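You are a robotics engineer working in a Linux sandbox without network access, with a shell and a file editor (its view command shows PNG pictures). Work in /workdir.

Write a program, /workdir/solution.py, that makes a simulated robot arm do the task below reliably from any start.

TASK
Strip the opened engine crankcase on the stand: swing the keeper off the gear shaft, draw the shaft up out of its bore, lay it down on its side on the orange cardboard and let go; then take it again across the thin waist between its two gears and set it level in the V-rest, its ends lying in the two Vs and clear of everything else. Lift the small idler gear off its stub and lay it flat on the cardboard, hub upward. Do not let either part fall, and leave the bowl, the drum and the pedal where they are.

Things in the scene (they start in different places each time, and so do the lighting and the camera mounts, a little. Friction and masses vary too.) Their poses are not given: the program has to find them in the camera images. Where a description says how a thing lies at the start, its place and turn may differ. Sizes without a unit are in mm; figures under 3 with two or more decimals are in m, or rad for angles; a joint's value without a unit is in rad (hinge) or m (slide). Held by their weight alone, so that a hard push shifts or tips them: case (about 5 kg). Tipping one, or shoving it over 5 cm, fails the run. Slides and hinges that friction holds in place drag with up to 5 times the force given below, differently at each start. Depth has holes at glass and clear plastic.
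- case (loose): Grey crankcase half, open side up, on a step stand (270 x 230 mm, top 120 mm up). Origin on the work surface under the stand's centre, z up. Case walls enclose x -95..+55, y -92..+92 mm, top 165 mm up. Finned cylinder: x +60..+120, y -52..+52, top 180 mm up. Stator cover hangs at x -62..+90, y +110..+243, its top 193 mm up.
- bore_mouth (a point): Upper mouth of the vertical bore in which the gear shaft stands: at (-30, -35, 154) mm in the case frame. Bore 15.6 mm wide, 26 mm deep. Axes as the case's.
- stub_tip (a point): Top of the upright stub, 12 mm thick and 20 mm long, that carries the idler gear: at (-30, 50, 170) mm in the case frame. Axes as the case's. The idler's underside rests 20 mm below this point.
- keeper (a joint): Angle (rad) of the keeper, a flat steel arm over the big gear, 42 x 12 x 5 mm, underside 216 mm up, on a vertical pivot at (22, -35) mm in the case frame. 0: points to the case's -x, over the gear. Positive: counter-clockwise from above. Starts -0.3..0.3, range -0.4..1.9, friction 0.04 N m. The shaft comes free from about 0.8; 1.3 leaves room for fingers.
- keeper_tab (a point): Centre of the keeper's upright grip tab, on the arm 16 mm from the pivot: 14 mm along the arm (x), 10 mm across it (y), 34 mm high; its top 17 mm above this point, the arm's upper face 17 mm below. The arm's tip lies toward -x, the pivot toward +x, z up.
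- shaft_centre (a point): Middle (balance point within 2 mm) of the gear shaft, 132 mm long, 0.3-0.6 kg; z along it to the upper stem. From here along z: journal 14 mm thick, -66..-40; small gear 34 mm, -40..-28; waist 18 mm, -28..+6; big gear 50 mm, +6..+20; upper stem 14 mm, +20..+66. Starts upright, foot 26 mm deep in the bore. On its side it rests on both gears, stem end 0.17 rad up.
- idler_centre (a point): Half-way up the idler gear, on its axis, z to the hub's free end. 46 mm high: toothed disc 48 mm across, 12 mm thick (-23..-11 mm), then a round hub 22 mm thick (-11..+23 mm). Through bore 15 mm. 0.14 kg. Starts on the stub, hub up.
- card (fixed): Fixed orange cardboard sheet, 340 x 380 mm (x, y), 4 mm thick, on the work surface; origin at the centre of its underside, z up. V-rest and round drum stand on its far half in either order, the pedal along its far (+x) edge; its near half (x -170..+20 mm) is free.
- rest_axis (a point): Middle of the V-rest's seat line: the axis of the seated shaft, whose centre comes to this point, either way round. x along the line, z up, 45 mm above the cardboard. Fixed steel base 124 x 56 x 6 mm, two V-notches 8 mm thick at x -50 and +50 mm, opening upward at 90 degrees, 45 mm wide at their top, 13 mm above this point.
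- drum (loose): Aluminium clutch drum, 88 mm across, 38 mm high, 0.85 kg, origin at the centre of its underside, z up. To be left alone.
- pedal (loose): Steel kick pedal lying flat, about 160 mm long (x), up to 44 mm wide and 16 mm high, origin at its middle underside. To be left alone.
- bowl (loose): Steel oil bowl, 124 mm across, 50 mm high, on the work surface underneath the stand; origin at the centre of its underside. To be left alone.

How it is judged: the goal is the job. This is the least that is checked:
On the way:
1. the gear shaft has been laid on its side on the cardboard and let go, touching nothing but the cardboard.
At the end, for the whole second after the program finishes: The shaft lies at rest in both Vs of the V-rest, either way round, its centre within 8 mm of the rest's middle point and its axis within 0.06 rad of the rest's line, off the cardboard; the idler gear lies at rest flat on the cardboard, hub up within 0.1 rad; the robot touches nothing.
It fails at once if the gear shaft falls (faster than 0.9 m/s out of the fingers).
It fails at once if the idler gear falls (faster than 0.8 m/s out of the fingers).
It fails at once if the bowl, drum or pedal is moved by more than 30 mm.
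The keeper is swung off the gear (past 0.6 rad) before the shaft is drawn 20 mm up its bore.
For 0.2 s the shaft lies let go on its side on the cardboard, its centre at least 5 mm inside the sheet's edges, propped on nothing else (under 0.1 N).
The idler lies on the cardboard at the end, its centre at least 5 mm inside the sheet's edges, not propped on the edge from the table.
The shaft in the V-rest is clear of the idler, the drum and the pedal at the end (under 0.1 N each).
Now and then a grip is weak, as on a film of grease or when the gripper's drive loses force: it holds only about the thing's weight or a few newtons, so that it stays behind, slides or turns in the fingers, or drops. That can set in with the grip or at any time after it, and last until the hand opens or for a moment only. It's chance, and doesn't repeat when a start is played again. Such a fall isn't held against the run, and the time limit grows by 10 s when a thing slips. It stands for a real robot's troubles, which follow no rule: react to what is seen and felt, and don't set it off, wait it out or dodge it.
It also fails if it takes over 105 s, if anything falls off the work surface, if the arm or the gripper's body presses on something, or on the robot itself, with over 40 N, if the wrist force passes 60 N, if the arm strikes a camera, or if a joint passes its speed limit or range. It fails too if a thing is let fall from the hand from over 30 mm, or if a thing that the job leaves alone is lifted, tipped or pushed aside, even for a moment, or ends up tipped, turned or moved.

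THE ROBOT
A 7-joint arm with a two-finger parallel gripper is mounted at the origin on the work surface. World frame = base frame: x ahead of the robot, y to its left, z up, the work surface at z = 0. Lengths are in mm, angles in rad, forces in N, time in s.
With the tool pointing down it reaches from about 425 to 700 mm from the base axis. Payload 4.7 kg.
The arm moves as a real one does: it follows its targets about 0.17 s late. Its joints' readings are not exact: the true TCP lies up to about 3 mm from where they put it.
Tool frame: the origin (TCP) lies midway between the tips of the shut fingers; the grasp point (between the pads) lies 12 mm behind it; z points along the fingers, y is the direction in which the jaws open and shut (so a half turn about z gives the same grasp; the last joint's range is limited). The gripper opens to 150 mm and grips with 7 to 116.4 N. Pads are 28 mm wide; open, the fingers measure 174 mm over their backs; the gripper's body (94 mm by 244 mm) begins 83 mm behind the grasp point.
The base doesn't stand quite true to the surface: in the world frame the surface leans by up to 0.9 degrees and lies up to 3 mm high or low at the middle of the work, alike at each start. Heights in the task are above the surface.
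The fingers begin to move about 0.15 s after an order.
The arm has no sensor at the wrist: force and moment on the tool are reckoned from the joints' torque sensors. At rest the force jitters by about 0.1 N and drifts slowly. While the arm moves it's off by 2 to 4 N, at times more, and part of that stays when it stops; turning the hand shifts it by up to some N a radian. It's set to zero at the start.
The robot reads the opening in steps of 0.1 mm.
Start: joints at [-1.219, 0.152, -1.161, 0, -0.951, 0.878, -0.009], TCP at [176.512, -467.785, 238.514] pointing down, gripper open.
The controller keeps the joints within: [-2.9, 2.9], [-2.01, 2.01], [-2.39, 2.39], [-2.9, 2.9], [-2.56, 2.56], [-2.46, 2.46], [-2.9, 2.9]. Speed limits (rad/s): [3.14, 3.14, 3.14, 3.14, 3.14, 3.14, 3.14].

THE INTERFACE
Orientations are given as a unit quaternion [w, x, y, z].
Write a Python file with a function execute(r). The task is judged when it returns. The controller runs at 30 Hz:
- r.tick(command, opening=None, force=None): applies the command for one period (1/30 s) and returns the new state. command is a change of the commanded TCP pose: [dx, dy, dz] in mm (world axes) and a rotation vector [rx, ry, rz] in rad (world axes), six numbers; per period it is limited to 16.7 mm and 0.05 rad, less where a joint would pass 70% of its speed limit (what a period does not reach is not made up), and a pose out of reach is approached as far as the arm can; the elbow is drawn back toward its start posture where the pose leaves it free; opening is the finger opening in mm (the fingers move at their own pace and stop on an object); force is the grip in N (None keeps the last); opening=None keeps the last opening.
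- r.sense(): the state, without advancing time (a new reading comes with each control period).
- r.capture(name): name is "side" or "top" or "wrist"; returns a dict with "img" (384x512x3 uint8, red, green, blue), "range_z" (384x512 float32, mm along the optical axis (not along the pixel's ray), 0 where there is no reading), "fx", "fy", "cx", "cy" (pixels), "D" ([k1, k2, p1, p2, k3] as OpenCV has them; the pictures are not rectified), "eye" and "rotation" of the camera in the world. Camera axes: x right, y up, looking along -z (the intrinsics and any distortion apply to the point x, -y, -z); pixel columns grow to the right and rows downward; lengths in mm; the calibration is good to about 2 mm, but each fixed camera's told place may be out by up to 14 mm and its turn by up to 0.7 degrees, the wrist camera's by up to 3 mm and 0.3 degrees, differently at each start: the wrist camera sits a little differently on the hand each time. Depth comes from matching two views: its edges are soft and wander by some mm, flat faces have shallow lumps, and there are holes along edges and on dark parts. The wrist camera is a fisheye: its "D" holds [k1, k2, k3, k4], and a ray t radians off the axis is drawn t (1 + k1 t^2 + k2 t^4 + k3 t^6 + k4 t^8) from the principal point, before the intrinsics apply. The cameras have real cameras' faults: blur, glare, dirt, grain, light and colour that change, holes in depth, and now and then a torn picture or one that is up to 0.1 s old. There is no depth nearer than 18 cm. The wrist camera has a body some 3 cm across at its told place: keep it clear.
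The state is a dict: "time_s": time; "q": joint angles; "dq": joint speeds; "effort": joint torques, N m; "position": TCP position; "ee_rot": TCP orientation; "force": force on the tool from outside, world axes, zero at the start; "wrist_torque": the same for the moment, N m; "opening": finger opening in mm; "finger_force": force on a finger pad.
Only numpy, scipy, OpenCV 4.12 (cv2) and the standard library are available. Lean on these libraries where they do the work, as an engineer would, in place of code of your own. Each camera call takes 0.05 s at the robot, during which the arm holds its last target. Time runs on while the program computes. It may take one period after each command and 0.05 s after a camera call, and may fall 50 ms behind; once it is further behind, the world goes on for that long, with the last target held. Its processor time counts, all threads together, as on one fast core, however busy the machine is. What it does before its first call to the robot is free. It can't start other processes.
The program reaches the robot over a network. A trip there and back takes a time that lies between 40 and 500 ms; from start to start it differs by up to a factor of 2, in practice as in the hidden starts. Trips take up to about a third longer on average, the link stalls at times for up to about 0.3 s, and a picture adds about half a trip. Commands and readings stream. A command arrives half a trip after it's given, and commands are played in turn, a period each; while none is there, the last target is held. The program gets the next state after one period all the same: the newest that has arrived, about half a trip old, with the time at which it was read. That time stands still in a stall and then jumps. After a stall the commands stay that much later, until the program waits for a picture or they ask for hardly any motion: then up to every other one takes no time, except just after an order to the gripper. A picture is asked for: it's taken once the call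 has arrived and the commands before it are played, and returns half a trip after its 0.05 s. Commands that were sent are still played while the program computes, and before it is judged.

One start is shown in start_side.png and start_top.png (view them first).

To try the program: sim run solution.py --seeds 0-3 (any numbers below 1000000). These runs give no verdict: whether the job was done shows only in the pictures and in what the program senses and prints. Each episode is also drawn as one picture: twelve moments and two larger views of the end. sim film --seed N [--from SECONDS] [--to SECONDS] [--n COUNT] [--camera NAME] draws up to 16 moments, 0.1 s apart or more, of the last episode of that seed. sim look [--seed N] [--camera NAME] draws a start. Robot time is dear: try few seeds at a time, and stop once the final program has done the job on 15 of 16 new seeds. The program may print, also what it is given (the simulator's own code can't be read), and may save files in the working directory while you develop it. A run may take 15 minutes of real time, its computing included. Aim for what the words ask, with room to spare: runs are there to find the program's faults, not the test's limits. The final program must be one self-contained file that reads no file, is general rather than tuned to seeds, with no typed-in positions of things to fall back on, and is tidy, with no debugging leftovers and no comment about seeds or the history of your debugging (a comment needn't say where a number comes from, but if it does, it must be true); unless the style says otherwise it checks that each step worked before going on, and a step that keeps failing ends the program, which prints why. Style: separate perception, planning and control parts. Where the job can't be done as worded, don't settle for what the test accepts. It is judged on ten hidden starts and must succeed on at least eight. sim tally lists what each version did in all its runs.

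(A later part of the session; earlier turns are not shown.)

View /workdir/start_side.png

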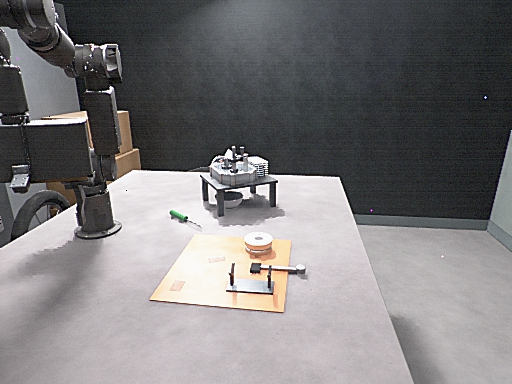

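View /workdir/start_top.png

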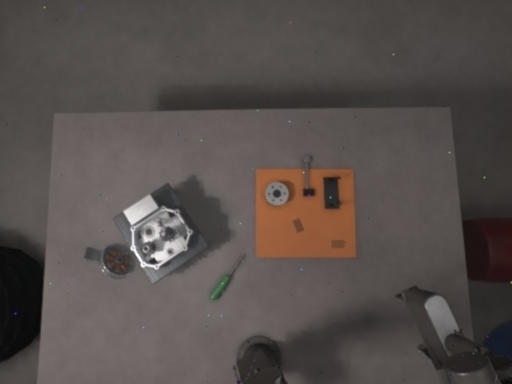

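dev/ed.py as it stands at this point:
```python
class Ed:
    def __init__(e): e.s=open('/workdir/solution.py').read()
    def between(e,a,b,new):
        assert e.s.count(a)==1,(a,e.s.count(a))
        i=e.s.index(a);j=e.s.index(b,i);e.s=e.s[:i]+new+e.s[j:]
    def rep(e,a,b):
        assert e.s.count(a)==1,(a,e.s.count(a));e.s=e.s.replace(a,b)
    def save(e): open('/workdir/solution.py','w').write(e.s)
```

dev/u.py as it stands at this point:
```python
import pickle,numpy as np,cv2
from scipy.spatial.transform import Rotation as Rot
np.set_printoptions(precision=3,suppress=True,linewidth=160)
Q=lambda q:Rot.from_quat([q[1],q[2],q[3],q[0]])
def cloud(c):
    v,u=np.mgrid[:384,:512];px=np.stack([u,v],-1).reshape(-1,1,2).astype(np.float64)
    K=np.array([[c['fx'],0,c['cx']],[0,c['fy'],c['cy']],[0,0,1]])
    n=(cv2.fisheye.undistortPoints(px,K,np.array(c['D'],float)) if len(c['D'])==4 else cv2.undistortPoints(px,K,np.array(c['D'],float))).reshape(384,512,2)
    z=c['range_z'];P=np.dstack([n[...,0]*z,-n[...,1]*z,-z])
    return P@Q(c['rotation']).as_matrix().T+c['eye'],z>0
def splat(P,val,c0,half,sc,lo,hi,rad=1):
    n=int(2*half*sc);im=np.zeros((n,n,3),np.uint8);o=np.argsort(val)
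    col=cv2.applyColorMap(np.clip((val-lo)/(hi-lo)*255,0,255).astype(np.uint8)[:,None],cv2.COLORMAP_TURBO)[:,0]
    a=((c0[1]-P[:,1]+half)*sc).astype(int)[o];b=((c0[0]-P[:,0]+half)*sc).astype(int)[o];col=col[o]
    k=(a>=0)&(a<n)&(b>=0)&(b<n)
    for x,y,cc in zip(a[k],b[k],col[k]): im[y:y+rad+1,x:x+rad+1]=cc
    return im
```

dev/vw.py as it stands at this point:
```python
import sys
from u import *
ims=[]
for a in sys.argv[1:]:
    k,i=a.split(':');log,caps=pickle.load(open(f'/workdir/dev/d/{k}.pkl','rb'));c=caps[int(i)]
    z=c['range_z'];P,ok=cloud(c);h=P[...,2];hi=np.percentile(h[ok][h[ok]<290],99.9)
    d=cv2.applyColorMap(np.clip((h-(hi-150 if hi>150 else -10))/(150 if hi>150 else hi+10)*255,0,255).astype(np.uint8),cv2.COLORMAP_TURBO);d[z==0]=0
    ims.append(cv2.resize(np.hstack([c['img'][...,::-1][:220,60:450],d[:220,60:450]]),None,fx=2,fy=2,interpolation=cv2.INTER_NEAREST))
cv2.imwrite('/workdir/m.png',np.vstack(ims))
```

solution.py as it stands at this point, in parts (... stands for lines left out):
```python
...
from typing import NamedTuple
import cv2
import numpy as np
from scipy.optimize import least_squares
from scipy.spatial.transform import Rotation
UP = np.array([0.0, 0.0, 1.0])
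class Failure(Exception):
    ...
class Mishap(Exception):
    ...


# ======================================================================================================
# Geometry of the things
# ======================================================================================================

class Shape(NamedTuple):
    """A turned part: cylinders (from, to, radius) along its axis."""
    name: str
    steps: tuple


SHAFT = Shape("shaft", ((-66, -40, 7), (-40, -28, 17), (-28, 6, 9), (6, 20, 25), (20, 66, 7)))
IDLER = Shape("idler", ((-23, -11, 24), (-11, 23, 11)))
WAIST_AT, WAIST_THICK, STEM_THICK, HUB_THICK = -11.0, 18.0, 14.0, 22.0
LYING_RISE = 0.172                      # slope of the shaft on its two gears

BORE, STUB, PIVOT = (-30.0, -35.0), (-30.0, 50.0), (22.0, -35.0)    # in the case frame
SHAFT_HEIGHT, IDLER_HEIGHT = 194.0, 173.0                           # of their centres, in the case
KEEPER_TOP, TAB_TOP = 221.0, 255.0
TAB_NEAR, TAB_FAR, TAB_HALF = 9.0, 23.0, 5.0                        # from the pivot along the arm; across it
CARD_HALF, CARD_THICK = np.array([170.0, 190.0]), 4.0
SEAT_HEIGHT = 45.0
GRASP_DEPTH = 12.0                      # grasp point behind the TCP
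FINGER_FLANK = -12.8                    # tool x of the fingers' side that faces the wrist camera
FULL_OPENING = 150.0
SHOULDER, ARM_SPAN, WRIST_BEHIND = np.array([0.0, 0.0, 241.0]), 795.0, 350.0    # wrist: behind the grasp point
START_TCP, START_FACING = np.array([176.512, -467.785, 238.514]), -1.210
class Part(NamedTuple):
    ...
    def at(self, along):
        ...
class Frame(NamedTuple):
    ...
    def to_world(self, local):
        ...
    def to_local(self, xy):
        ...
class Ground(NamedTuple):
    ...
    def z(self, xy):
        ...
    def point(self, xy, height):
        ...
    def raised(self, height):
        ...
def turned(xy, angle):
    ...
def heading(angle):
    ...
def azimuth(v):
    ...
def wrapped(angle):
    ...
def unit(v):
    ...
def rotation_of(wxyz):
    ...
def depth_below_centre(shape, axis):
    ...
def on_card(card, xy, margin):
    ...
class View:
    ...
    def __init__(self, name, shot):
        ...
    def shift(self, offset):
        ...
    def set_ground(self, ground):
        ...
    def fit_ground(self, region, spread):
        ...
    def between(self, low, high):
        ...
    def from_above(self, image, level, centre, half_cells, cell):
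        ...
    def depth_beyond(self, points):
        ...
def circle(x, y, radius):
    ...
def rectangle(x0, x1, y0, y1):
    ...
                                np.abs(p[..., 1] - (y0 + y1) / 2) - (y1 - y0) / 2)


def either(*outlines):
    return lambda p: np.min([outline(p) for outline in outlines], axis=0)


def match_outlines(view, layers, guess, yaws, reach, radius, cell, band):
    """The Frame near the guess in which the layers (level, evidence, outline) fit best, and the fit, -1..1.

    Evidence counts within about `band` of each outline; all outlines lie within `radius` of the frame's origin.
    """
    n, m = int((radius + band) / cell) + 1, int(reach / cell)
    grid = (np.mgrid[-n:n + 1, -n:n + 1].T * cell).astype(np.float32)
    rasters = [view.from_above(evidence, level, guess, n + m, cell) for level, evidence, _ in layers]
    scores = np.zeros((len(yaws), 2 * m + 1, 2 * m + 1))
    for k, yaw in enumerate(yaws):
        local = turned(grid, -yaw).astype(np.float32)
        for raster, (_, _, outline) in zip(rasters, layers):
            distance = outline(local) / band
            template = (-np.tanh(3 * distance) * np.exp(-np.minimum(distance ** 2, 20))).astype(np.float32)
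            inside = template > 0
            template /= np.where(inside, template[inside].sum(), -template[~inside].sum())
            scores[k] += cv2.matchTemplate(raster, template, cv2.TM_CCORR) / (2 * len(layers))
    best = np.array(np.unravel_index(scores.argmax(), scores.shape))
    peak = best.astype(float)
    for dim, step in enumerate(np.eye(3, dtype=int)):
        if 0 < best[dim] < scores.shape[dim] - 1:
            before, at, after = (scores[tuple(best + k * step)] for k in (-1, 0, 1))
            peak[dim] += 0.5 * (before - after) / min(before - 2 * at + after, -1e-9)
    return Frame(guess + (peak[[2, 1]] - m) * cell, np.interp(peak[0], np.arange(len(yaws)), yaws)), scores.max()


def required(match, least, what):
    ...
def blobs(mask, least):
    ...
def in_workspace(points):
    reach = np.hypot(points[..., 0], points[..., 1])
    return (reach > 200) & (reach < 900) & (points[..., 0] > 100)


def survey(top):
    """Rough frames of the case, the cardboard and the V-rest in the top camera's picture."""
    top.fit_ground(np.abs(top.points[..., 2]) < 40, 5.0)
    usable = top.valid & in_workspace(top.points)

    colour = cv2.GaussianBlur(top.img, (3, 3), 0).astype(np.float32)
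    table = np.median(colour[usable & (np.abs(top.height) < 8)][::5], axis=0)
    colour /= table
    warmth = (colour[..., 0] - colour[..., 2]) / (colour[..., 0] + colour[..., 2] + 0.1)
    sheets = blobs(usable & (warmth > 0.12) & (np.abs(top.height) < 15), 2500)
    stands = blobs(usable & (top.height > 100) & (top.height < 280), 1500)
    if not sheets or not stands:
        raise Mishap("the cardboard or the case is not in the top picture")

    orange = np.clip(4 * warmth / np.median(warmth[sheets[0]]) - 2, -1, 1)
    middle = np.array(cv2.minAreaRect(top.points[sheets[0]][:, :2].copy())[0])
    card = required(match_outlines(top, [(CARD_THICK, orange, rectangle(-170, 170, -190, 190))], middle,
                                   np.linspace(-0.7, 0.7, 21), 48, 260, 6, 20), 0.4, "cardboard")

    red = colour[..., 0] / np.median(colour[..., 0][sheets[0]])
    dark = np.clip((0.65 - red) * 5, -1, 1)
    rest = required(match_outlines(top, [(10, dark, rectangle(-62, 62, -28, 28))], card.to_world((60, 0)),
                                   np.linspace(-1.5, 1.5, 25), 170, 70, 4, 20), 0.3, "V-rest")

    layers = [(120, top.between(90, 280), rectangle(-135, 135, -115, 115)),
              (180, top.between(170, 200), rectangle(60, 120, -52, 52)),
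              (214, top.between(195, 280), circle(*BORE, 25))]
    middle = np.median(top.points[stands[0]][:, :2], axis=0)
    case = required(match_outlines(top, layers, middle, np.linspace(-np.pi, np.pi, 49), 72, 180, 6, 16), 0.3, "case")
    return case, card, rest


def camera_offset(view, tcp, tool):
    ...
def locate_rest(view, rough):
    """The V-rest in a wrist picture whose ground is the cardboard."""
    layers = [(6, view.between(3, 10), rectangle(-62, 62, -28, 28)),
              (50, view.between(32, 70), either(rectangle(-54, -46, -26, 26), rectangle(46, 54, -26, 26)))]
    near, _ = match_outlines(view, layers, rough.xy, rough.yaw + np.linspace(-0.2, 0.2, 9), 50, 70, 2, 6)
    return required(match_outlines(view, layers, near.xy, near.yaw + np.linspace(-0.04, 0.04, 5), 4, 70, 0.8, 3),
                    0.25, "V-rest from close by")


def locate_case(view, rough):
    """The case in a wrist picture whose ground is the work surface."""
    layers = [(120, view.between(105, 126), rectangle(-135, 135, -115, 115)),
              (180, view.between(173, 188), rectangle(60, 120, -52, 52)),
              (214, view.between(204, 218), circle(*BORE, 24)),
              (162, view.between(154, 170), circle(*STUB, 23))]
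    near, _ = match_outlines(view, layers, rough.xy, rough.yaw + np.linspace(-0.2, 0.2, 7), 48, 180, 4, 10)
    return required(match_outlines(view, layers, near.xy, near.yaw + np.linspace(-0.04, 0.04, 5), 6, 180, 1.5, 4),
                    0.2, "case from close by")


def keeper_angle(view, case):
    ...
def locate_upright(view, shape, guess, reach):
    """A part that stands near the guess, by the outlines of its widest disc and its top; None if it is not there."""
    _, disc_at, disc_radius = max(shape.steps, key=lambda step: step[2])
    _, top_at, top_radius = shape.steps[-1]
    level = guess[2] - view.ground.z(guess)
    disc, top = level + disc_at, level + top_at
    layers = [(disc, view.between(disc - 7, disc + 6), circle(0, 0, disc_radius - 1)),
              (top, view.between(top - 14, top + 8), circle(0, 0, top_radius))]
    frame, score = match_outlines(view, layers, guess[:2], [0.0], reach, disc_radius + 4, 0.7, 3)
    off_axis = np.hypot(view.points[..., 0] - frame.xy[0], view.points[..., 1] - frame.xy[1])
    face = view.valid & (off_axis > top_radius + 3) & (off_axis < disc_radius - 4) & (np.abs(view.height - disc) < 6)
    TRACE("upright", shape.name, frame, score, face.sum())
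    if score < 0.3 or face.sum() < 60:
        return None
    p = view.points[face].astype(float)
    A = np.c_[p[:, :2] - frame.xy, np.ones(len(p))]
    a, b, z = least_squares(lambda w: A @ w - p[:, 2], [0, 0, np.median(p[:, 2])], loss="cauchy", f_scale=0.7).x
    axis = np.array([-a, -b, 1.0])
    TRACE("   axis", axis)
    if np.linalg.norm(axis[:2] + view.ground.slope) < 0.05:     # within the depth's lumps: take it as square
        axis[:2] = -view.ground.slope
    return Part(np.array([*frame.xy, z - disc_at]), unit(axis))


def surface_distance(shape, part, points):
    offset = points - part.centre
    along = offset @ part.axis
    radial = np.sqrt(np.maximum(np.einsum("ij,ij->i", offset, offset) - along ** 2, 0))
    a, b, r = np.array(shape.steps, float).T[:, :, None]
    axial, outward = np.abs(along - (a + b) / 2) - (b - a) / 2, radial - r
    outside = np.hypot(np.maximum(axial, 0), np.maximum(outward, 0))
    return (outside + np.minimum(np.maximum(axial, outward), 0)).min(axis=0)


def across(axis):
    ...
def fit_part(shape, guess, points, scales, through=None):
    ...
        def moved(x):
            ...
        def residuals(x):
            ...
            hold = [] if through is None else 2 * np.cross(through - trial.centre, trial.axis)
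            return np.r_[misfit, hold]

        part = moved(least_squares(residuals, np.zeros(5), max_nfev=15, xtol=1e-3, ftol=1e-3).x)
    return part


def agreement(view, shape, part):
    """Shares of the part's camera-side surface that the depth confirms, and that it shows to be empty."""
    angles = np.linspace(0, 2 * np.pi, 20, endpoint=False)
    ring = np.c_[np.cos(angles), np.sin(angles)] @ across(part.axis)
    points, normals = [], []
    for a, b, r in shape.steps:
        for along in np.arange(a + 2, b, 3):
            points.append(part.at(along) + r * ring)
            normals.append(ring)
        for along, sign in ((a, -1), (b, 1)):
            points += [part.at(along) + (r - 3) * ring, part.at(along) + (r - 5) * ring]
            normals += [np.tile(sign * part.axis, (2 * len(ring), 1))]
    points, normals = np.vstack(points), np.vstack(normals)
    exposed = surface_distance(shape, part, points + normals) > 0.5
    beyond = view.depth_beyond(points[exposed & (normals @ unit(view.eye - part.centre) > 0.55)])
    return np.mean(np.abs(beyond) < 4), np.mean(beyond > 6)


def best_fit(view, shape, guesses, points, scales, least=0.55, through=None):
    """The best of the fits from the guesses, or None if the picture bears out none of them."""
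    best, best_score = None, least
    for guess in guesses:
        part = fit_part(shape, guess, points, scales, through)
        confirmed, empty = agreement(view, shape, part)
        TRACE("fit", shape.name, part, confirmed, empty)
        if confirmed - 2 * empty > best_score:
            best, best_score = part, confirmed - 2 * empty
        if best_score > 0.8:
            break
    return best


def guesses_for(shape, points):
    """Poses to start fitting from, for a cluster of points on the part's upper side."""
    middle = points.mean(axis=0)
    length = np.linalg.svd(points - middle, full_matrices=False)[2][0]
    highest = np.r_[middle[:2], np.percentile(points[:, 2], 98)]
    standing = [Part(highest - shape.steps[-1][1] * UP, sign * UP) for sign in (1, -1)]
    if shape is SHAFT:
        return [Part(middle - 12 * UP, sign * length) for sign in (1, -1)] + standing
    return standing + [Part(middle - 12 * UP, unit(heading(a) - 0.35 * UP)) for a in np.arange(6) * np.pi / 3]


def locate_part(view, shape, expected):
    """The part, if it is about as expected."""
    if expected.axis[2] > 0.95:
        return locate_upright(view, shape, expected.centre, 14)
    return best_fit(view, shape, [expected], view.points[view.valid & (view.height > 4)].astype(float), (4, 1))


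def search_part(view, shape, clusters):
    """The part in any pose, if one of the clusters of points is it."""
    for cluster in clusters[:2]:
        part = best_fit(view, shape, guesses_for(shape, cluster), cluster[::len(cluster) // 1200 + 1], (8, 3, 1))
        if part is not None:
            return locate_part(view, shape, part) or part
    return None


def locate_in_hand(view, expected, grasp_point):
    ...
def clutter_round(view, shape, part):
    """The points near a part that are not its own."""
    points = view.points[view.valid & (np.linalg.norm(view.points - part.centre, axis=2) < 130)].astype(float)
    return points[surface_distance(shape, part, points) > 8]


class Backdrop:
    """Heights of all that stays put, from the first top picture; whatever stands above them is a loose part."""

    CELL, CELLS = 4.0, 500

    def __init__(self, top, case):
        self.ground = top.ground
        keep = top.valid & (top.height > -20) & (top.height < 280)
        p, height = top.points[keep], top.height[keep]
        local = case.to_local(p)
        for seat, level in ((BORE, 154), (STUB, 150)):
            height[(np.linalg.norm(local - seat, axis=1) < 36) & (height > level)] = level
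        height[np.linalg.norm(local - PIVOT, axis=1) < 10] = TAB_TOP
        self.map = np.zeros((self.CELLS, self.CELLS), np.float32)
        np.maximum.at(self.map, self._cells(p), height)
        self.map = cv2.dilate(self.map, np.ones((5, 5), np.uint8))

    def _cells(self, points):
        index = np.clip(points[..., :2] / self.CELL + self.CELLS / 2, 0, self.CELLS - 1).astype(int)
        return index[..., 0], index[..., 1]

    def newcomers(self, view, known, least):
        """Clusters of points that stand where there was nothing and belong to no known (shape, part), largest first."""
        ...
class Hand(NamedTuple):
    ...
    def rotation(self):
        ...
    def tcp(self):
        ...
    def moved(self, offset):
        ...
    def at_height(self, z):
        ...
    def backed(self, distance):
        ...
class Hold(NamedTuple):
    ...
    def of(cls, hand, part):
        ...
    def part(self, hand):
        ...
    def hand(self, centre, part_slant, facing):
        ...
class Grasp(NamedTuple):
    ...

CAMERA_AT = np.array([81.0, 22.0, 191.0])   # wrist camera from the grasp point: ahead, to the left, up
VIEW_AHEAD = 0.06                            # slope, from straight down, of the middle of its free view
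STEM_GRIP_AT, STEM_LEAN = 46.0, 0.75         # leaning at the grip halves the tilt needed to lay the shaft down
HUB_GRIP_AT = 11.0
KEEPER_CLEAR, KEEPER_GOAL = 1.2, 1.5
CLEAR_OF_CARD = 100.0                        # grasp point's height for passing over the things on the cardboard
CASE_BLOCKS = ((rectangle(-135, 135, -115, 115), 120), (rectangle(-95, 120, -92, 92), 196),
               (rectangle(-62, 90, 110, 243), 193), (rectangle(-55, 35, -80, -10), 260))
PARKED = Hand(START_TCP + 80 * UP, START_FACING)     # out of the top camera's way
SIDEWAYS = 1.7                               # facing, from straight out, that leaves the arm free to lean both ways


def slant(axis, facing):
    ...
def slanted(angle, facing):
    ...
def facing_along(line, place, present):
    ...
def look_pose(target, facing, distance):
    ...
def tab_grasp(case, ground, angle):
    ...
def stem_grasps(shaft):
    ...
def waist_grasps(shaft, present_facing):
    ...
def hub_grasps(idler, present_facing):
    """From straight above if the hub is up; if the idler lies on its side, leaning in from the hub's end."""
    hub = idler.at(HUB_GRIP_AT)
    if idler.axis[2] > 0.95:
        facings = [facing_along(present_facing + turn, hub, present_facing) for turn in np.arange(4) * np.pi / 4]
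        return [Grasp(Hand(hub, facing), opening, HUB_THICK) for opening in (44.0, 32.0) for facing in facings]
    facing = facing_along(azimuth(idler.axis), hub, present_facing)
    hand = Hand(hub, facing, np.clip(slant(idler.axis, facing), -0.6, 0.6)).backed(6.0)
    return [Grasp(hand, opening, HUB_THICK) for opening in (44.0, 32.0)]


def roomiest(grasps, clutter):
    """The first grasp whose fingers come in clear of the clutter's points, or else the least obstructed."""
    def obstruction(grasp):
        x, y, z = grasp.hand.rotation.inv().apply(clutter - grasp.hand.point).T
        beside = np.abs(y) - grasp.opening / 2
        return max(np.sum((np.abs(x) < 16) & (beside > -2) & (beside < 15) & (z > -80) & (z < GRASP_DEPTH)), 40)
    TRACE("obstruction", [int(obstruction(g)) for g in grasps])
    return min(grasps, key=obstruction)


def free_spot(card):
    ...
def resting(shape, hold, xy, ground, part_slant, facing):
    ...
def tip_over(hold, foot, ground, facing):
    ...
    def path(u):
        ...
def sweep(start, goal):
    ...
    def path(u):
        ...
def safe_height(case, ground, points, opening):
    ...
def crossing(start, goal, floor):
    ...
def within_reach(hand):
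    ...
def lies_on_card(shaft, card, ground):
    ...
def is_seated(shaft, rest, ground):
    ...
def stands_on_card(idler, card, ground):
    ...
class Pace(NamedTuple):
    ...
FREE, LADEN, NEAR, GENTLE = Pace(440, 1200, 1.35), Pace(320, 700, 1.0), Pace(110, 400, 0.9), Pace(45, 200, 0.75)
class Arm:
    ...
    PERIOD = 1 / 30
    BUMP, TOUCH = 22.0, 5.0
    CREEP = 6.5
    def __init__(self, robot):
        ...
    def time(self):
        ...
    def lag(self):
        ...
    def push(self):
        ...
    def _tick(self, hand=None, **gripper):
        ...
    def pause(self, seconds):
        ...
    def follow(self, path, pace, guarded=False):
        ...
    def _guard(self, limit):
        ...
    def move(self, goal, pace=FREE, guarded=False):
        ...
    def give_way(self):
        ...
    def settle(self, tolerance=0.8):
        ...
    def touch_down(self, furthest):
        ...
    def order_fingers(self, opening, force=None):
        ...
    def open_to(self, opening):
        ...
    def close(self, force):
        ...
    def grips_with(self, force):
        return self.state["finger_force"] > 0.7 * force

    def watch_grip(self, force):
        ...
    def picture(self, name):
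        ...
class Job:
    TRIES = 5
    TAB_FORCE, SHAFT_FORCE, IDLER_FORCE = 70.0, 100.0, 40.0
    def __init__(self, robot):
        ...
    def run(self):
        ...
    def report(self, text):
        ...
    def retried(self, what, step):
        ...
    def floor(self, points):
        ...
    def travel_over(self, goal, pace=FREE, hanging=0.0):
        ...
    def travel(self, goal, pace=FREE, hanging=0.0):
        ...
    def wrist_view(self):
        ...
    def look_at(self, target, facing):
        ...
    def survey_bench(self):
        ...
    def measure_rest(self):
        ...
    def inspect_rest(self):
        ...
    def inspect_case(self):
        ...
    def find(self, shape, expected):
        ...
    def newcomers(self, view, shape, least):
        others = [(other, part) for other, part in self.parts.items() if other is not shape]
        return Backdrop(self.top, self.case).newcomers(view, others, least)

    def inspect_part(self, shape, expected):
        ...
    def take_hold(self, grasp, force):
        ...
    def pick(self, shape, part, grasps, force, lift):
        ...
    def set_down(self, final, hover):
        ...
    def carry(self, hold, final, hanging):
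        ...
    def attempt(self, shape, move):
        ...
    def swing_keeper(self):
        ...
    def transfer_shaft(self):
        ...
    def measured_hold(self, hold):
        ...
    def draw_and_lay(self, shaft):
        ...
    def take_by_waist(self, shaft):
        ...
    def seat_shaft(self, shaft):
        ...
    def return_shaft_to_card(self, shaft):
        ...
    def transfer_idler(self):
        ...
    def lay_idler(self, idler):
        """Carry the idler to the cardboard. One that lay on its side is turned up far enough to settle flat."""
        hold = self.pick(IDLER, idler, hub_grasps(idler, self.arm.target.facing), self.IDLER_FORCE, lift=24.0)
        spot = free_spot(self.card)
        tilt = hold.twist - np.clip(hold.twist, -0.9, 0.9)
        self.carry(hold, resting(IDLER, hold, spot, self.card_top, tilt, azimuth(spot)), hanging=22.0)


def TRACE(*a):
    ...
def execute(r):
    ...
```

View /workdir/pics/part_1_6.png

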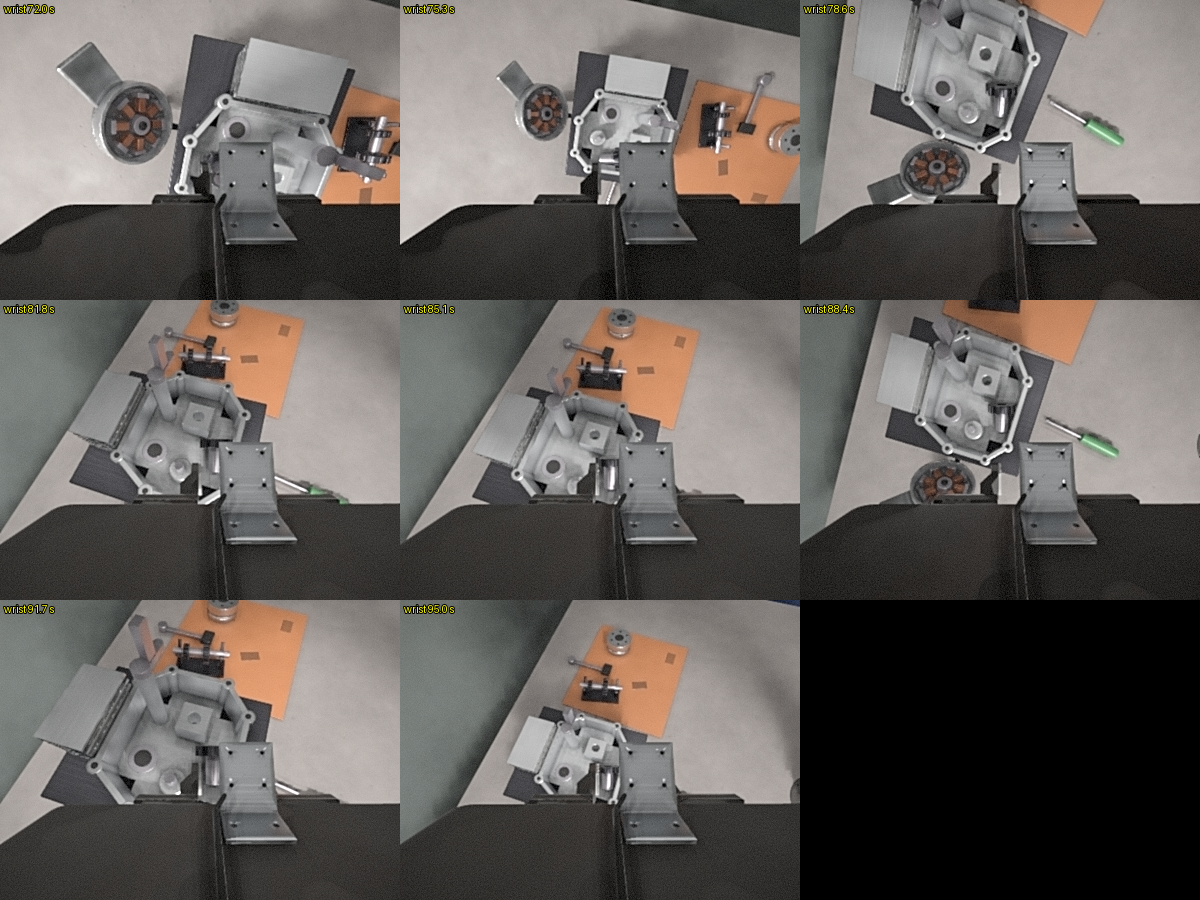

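```bash
cd /workdir && cat > dev/p6.py <<'E'
from ed import Ed
e=Ed()
e.rep('''    """A turned part: cylinders (from, to, radius) along its axis."""
    name: str
    steps: tuple
''','''    """A turned part: cylinders (from, to, radius) along its axis, and the radius of a through bore."""
    name: str
    steps: tuple
    bore: float = -np.inf
''')
e.rep('(-11, 23, 11)))','(-11, 23, 11)), bore=7.5)')
e.rep('''    return (outside + np.minimum(np.maximum(axial, outward), 0)).min(axis=0)''','''    return np.maximum((outside + np.minimum(np.maximum(axial, outward), 0)).min(axis=0), shape.bore - radial)''')
e.between('def agreement(','def guesses_for','''def agreement(view, shape, part):
    """How well the depth bears the pose out: the share of the part's near side that it confirms, less penalties."""
    angles = np.linspace(0, 2 * np.pi, 20, endpoint=False)
    ring = np.c_[np.cos(angles), np.sin(angles)] @ across(part.axis)
    points, normals = [], []
    for a, b, r in shape.steps:
        for along in np.arange(a + 2, b, 3):
            points.append(part.at(along) + r * ring)
            normals.append(ring)
        for along, sign in ((a, -1), (b, 1)):
            for radius in np.arange(r - 2 - r / 8, max(shape.bore, 2), -3):
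                points.append(part.at(along) + radius * ring)
                normals.append(np.tile(sign * part.axis, (len(ring), 1)))
    points, normals = np.vstack(points), np.vstack(normals)
    exposed = surface_distance(shape, part, points + 2 * normals) > 1.5
    squareness = normals @ unit(view.eye - part.centre)
    beyond = view.depth_beyond(points[exposed & (squareness > 0.55)])
    confirmed, empty = np.mean(np.abs(beyond) < 4), np.mean(beyond > 6)
    round_about = view.depth_beyond((points + 8 * normals)[exposed & (np.abs(squareness) < 0.45)])
    buried = np.sum(round_about < -2) / max(np.isfinite(round_about).sum(), 1)
    TRACE("fit", shape.name, part, confirmed, empty, buried)
    return confirmed - 2 * empty - 2 * max(buried - 0.6, 0)


def best_fit(view, shape, guesses, points, scales, least=0.5, through=None):
    """The best of the fits from the guesses, or None if the picture bears out none of them."""
    best, best_score = None, least
    for guess in guesses:
        part = fit_part(shape, guess, points, scales, through)
        score = agreement(view, shape, part)
        if score > best_score:
            best, best_score = part, score
        if best_score > 0.75:
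            break
    return best


''')
e.between('def guesses_for(','def locate_part','''def guesses_for(shape, points):
    """Poses to start fitting from, for a cluster of points on the part's upper side; the upright one first."""
    middle = points.mean(axis=0)
    highest = np.r_[middle[:2], np.percentile(points[:, 2], 98)]
    standing = [Part(highest - shape.steps[-1][1] * UP, sign * UP) for sign in (1, -1)]
    if shape is SHAFT:
        length = np.linalg.svd(points - middle, full_matrices=False)[2][0]
        return standing + [Part(middle - 12 * UP, sign * length) for sign in (1, -1)]
    return standing + [Part(middle - 12 * UP, unit(heading(a) - 0.35 * UP)) for a in np.arange(8) * np.pi / 4]


''')
e.between('''    for cluster in clusters[:2]:''','''    return None


def locate_in_hand''','''    for cluster in clusters[:3]:
        guesses = guesses_for(shape, cluster)
        part = locate_upright(view, shape, guesses[0].centre, 14)
        if part is None:
            part = best_fit(view, shape, guesses, cluster[::len(cluster) // 1200 + 1], (8, 3, 1))
        if part is not None:
            return locate_part(view, shape, part) or part
''')
e.between('    def __init__(self, top, case):','    def _cells','''    def __init__(self, top, case, rest):
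        self.ground = top.ground
        keep = top.valid & (top.height > -20) & (top.height < 280)
        points, height = top.points[keep], top.height[keep]
        for seat, level in ((BORE, 154), (STUB, 150)):    # without the two parts
            height[(circle(*seat, 36)(case.to_local(points)) < 0) & (height > level)] = level
        self.map = np.zeros((self.CELLS, self.CELLS), np.float32)
        np.maximum.at(self.map, self._cells(points), height)
        places = (np.dstack(np.mgrid[:self.CELLS, :self.CELLS]) + 0.5 - self.CELLS / 2) * self.CELL
        self.map[SWUNG_KEEPER(case.to_local(places)) < 0] = TAB_TOP
        self.map[V_PLATES(rest.to_local(places)) < 2] = 65    # too thin for the top camera's depth
        self.map = cv2.dilate(self.map, np.ones((5, 5), np.uint8))

''')
e.rep('Backdrop(self.top, self.case)','Backdrop(self.top, self.case, self.rest)')
e.rep('either(rectangle(-54, -46, -26, 26), rectangle(46, 54, -26, 26)))]','V_PLATES)]')
e.rep('def match_outlines(','''STAND, CYLINDER = rectangle(-135, 135, -115, 115), rectangle(60, 120, -52, 52)    # outlines in the case frame
SWUNG_KEEPER = rectangle(8, 32, -80, -26)
REST_BASE = rectangle(-62, 62, -28, 28)                                           # outlines in the V-rest's frame
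V_PLATES = either(rectangle(-54, -46, -26, 26), rectangle(46, 54, -26, 26))


def match_outlines(''')
e.s=e.s.replace('), rectangle(-135, 135, -115, 115))','), STAND)').replace('((rectangle(-135, 135, -115, 115), 120)','((STAND, 120)').replace('), rectangle(60, 120, -52, 52))','), CYLINDER)').replace(', rectangle(-62, 62, -28, 28))',', REST_BASE)')
e.rep('''    hand = Hand(hub, facing, np.clip(slant(idler.axis, facing), -0.6, 0.6)).backed(6.0)
    return [Grasp(hand, opening, HUB_THICK) for opening in (44.0, 32.0)]''','''    hands = [Hand(hub, facing, np.clip(slant(idler.axis, facing), -most, most)).backed(6.0) for most in (0.6, 0.3, 0.0)]
    return [Grasp(hand, opening, HUB_THICK) for hand in hands for opening in (40.0, 29.0)]''')
e.rep('''        return max(np.sum((np.abs(x) < 16) & (beside > -2) & (beside < 15) & (z > -80) & (z < GRASP_DEPTH)), 40)''',
'''        fingers = (np.abs(x) < 16) & (beside > -2) & (beside < 15) & (z < GRASP_DEPTH)
        body = (np.abs(x) < 50) & (np.abs(y) < 125) & (z < -80)
        return max(np.sum(fingers | body), 40)    # a few stray points do not count''')
e.rep('whose fingers come in clear','that comes in clear')
e.rep('axis=2) < 130)]','axis=2) < 220)]')
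e.rep('> 0.7 * force','> 0.9 * force')
e.rep('(reach > 200) & (reach < 900) & (points[..., 0] > 100)','(reach > 200) & (reach < 900) & (np.abs(np.arctan2(points[..., 1], points[..., 0]) - 0.25) < 1.25)')
e.rep('TRIES = 5','TRIES = 4')
e.rep('''        self.carry(hold, resting(IDLER, hold, spot, self.card_top, tilt, azimuth(spot)), hanging=22.0)
''','''        self.carry(hold, resting(IDLER, hold, spot, self.card_top, tilt, azimuth(spot)), hanging=22.0)
        self.destination = Part(self.card_top.point(spot, -IDLER.steps[0][0]), UP)
''')
e.save()
E
python3 dev/p6.py; cat > dev/t3.py <<'E'
import sys,time;sys.path.insert(0,'/workdir')
from u import *
import solution as S
for k,sh,idx in (('s3',S.IDLER,(10,11,12,13,15,17,19,20)),('s4',S.SHAFT,(6,7,8)),('s4',S.IDLER,(10,11)),('s5',S.SHAFT,(5,6,7,8)),('s5',S.IDLER,(10,11))):
    S.TRACE=lambda *a:None
    log,caps=pickle.load(open(f'dev/d/{k}.pkl','rb'))
    top=S.View('top',caps[0]);case,card,rest=S.survey(top)
    v=S.View('wrist',caps[1]);v.fit_ground(S.on_card(card,v.points,35)&(np.abs(v.points[...,2])<30),1.2);r2=S.locate_rest(v,rest)
    top.shift(np.r_[r2.xy-rest.xy,0]);case=S.Frame(case.xy+r2.xy-rest.xy,case.yaw)
    w=S.View('wrist',caps[4]);w.set_ground(v.ground.raised(-4));f=w.valid&(abs(w.height)<12);w.set_ground(w.ground.raised(np.median(w.height[f])));case=S.locate_case(w,case)
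    known=[(S.IDLER,S.Part(w.ground.point(case.to_world(S.STUB),173),S.UP))] if sh is S.SHAFT else [(S.SHAFT,S.Part(v.ground.point(r2.xy,45),s*S.heading(r2.yaw))) for s in(1,-1)]
    for i in idx:
        t=time.time();w=S.View('wrist',caps[i]);w.set_ground(v.ground)
        sc=[];S.TRACE=lambda *a:sc.append(np.round(a[3:],2).tolist()) if a[0]=='fit' and a[3]>0.45 else None
        cl=S.Backdrop(top,case,r2).newcomers(w,known,200)
        print(k,i,[len(c) for c in cl],S.search_part(w,sh,cl),round(time.time()-t,2),sc[-3:])
E
OMP_NUM_THREADS=1 python3 dev/t3.py
```

```text
s3 10 [1012] Part(centre=array([550.73 , 103.792,  20.682]), axis=array([-0.761, -0.559, -0.331])) 0.16 [[0.85, 0.0, 0.22], [0.85, 0.0, 0.22]]
s3 11 [1056] Part(centre=array([549.473, 102.211,  21.049]), axis=array([-0.791, -0.515, -0.329])) 0.22 [[0.72, 0.06, 0.09], [0.72, 0.06, 0.09], [0.71, 0.06, 0.09]]
s3 12 [419] Part(centre=array([ 447.016, -122.456,   31.603]), axis=array([ 0.017, -0.001,  1.   ])) 0.05 []
s3 13 [398] Part(centre=array([ 446.928, -122.303,   31.735]), axis=array([ 0.017, -0.001,  1.   ])) 0.06 []
s3 15 [404] Part(centre=array([ 446.929, -122.345,   31.764]), axis=array([ 0.017, -0.001,  1.   ])) 0.06 []
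s3 17 [] None 0.04 []
s3 19 [364, 142] Part(centre=array([ 445.36 , -121.336,   32.916]), axis=array([ 0.017, -0.001,  1.   ])) 0.06 []
s3 20 [432] Part(centre=array([ 446.87 , -122.421,   31.76 ]), axis=array([ 0.017, -0.001,  1.   ])) 0.06 []
s4 6 [4263] Part(centre=array([570.722, -55.277,  25.931]), axis=array([-0.185, -0.95 ,  0.25 ])) 0.11 [[0.85, 0.01, 0.15], [0.85, 0.0, 0.15]]
s4 7 [4183] Part(centre=array([ 459.812, -219.06 ,   28.759]), axis=array([-0.075, -0.983,  0.166])) 0.11 [[0.88, 0.03, 0.13], [0.87, 0.03, 0.13]]
s4 8 [3206, 80] Part(centre=array([ 615.353, -330.563,   48.623]), axis=array([-0.995,  0.097,  0.021])) 0.13 [[0.86, 0.0, 0.19], [0.88, 0.01, 0.19]]
s4 10 [1641] Part(centre=array([542.78 , -83.707,  27.367]), axis=array([ 0.017, -0.001,  1.   ])) 0.05 []
s4 11 [1555, 256] Part(centre=array([543.73 , -82.484,  27.705]), axis=array([ 0.017, -0.001,  1.   ])) 0.05 []
s5 5 [4189, 3118, 1963, 1972, 419, 445, 374, 252] Part(centre=array([ 469.796, -252.449,   30.447]), axis=array([-0.75 , -0.638,  0.175])) 0.12 [[0.92, 0.0, 0.1], [0.89, 0.0, 0.1]]
s5 6 [4145, 2225, 508, 383, 342, 203, 137, 175] Part(centre=array([ 470.33 , -253.817,   29.805]), axis=array([-0.752, -0.636,  0.177])) 0.12 [[0.85, 0.02, 0.11], [0.84, 0.02, 0.11]]
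s5 7 [3347, 1602, 742, 571, 613, 578, 846, 463] Part(centre=array([704.484, -86.672,  49.252]), axis=array([-0.951,  0.31 ,  0.013])) 0.14 [[0.85, 0.01, 0.23], [0.85, 0.01, 0.23]]
s5 8 [1666, 952, 907, 281, 232, 119] None 0.3 []
s5 10 [1181, 818, 657, 591, 335, 326, 479] Part(centre=array([658.069, 195.633, 146.263]), axis=array([ 0.109, -0.935, -0.337])) 0.24 [[0.71, 0.06, 0.15], [0.73, 0.06, 0.17]]
s5 11 [1876, 956, 768, 545, 513, 236, 212, 131] None 0.52 [[0.46, 0.24, 0.53], [0.46, 0.27, 0.64], [0.6, 0.0, 0.96]]
```

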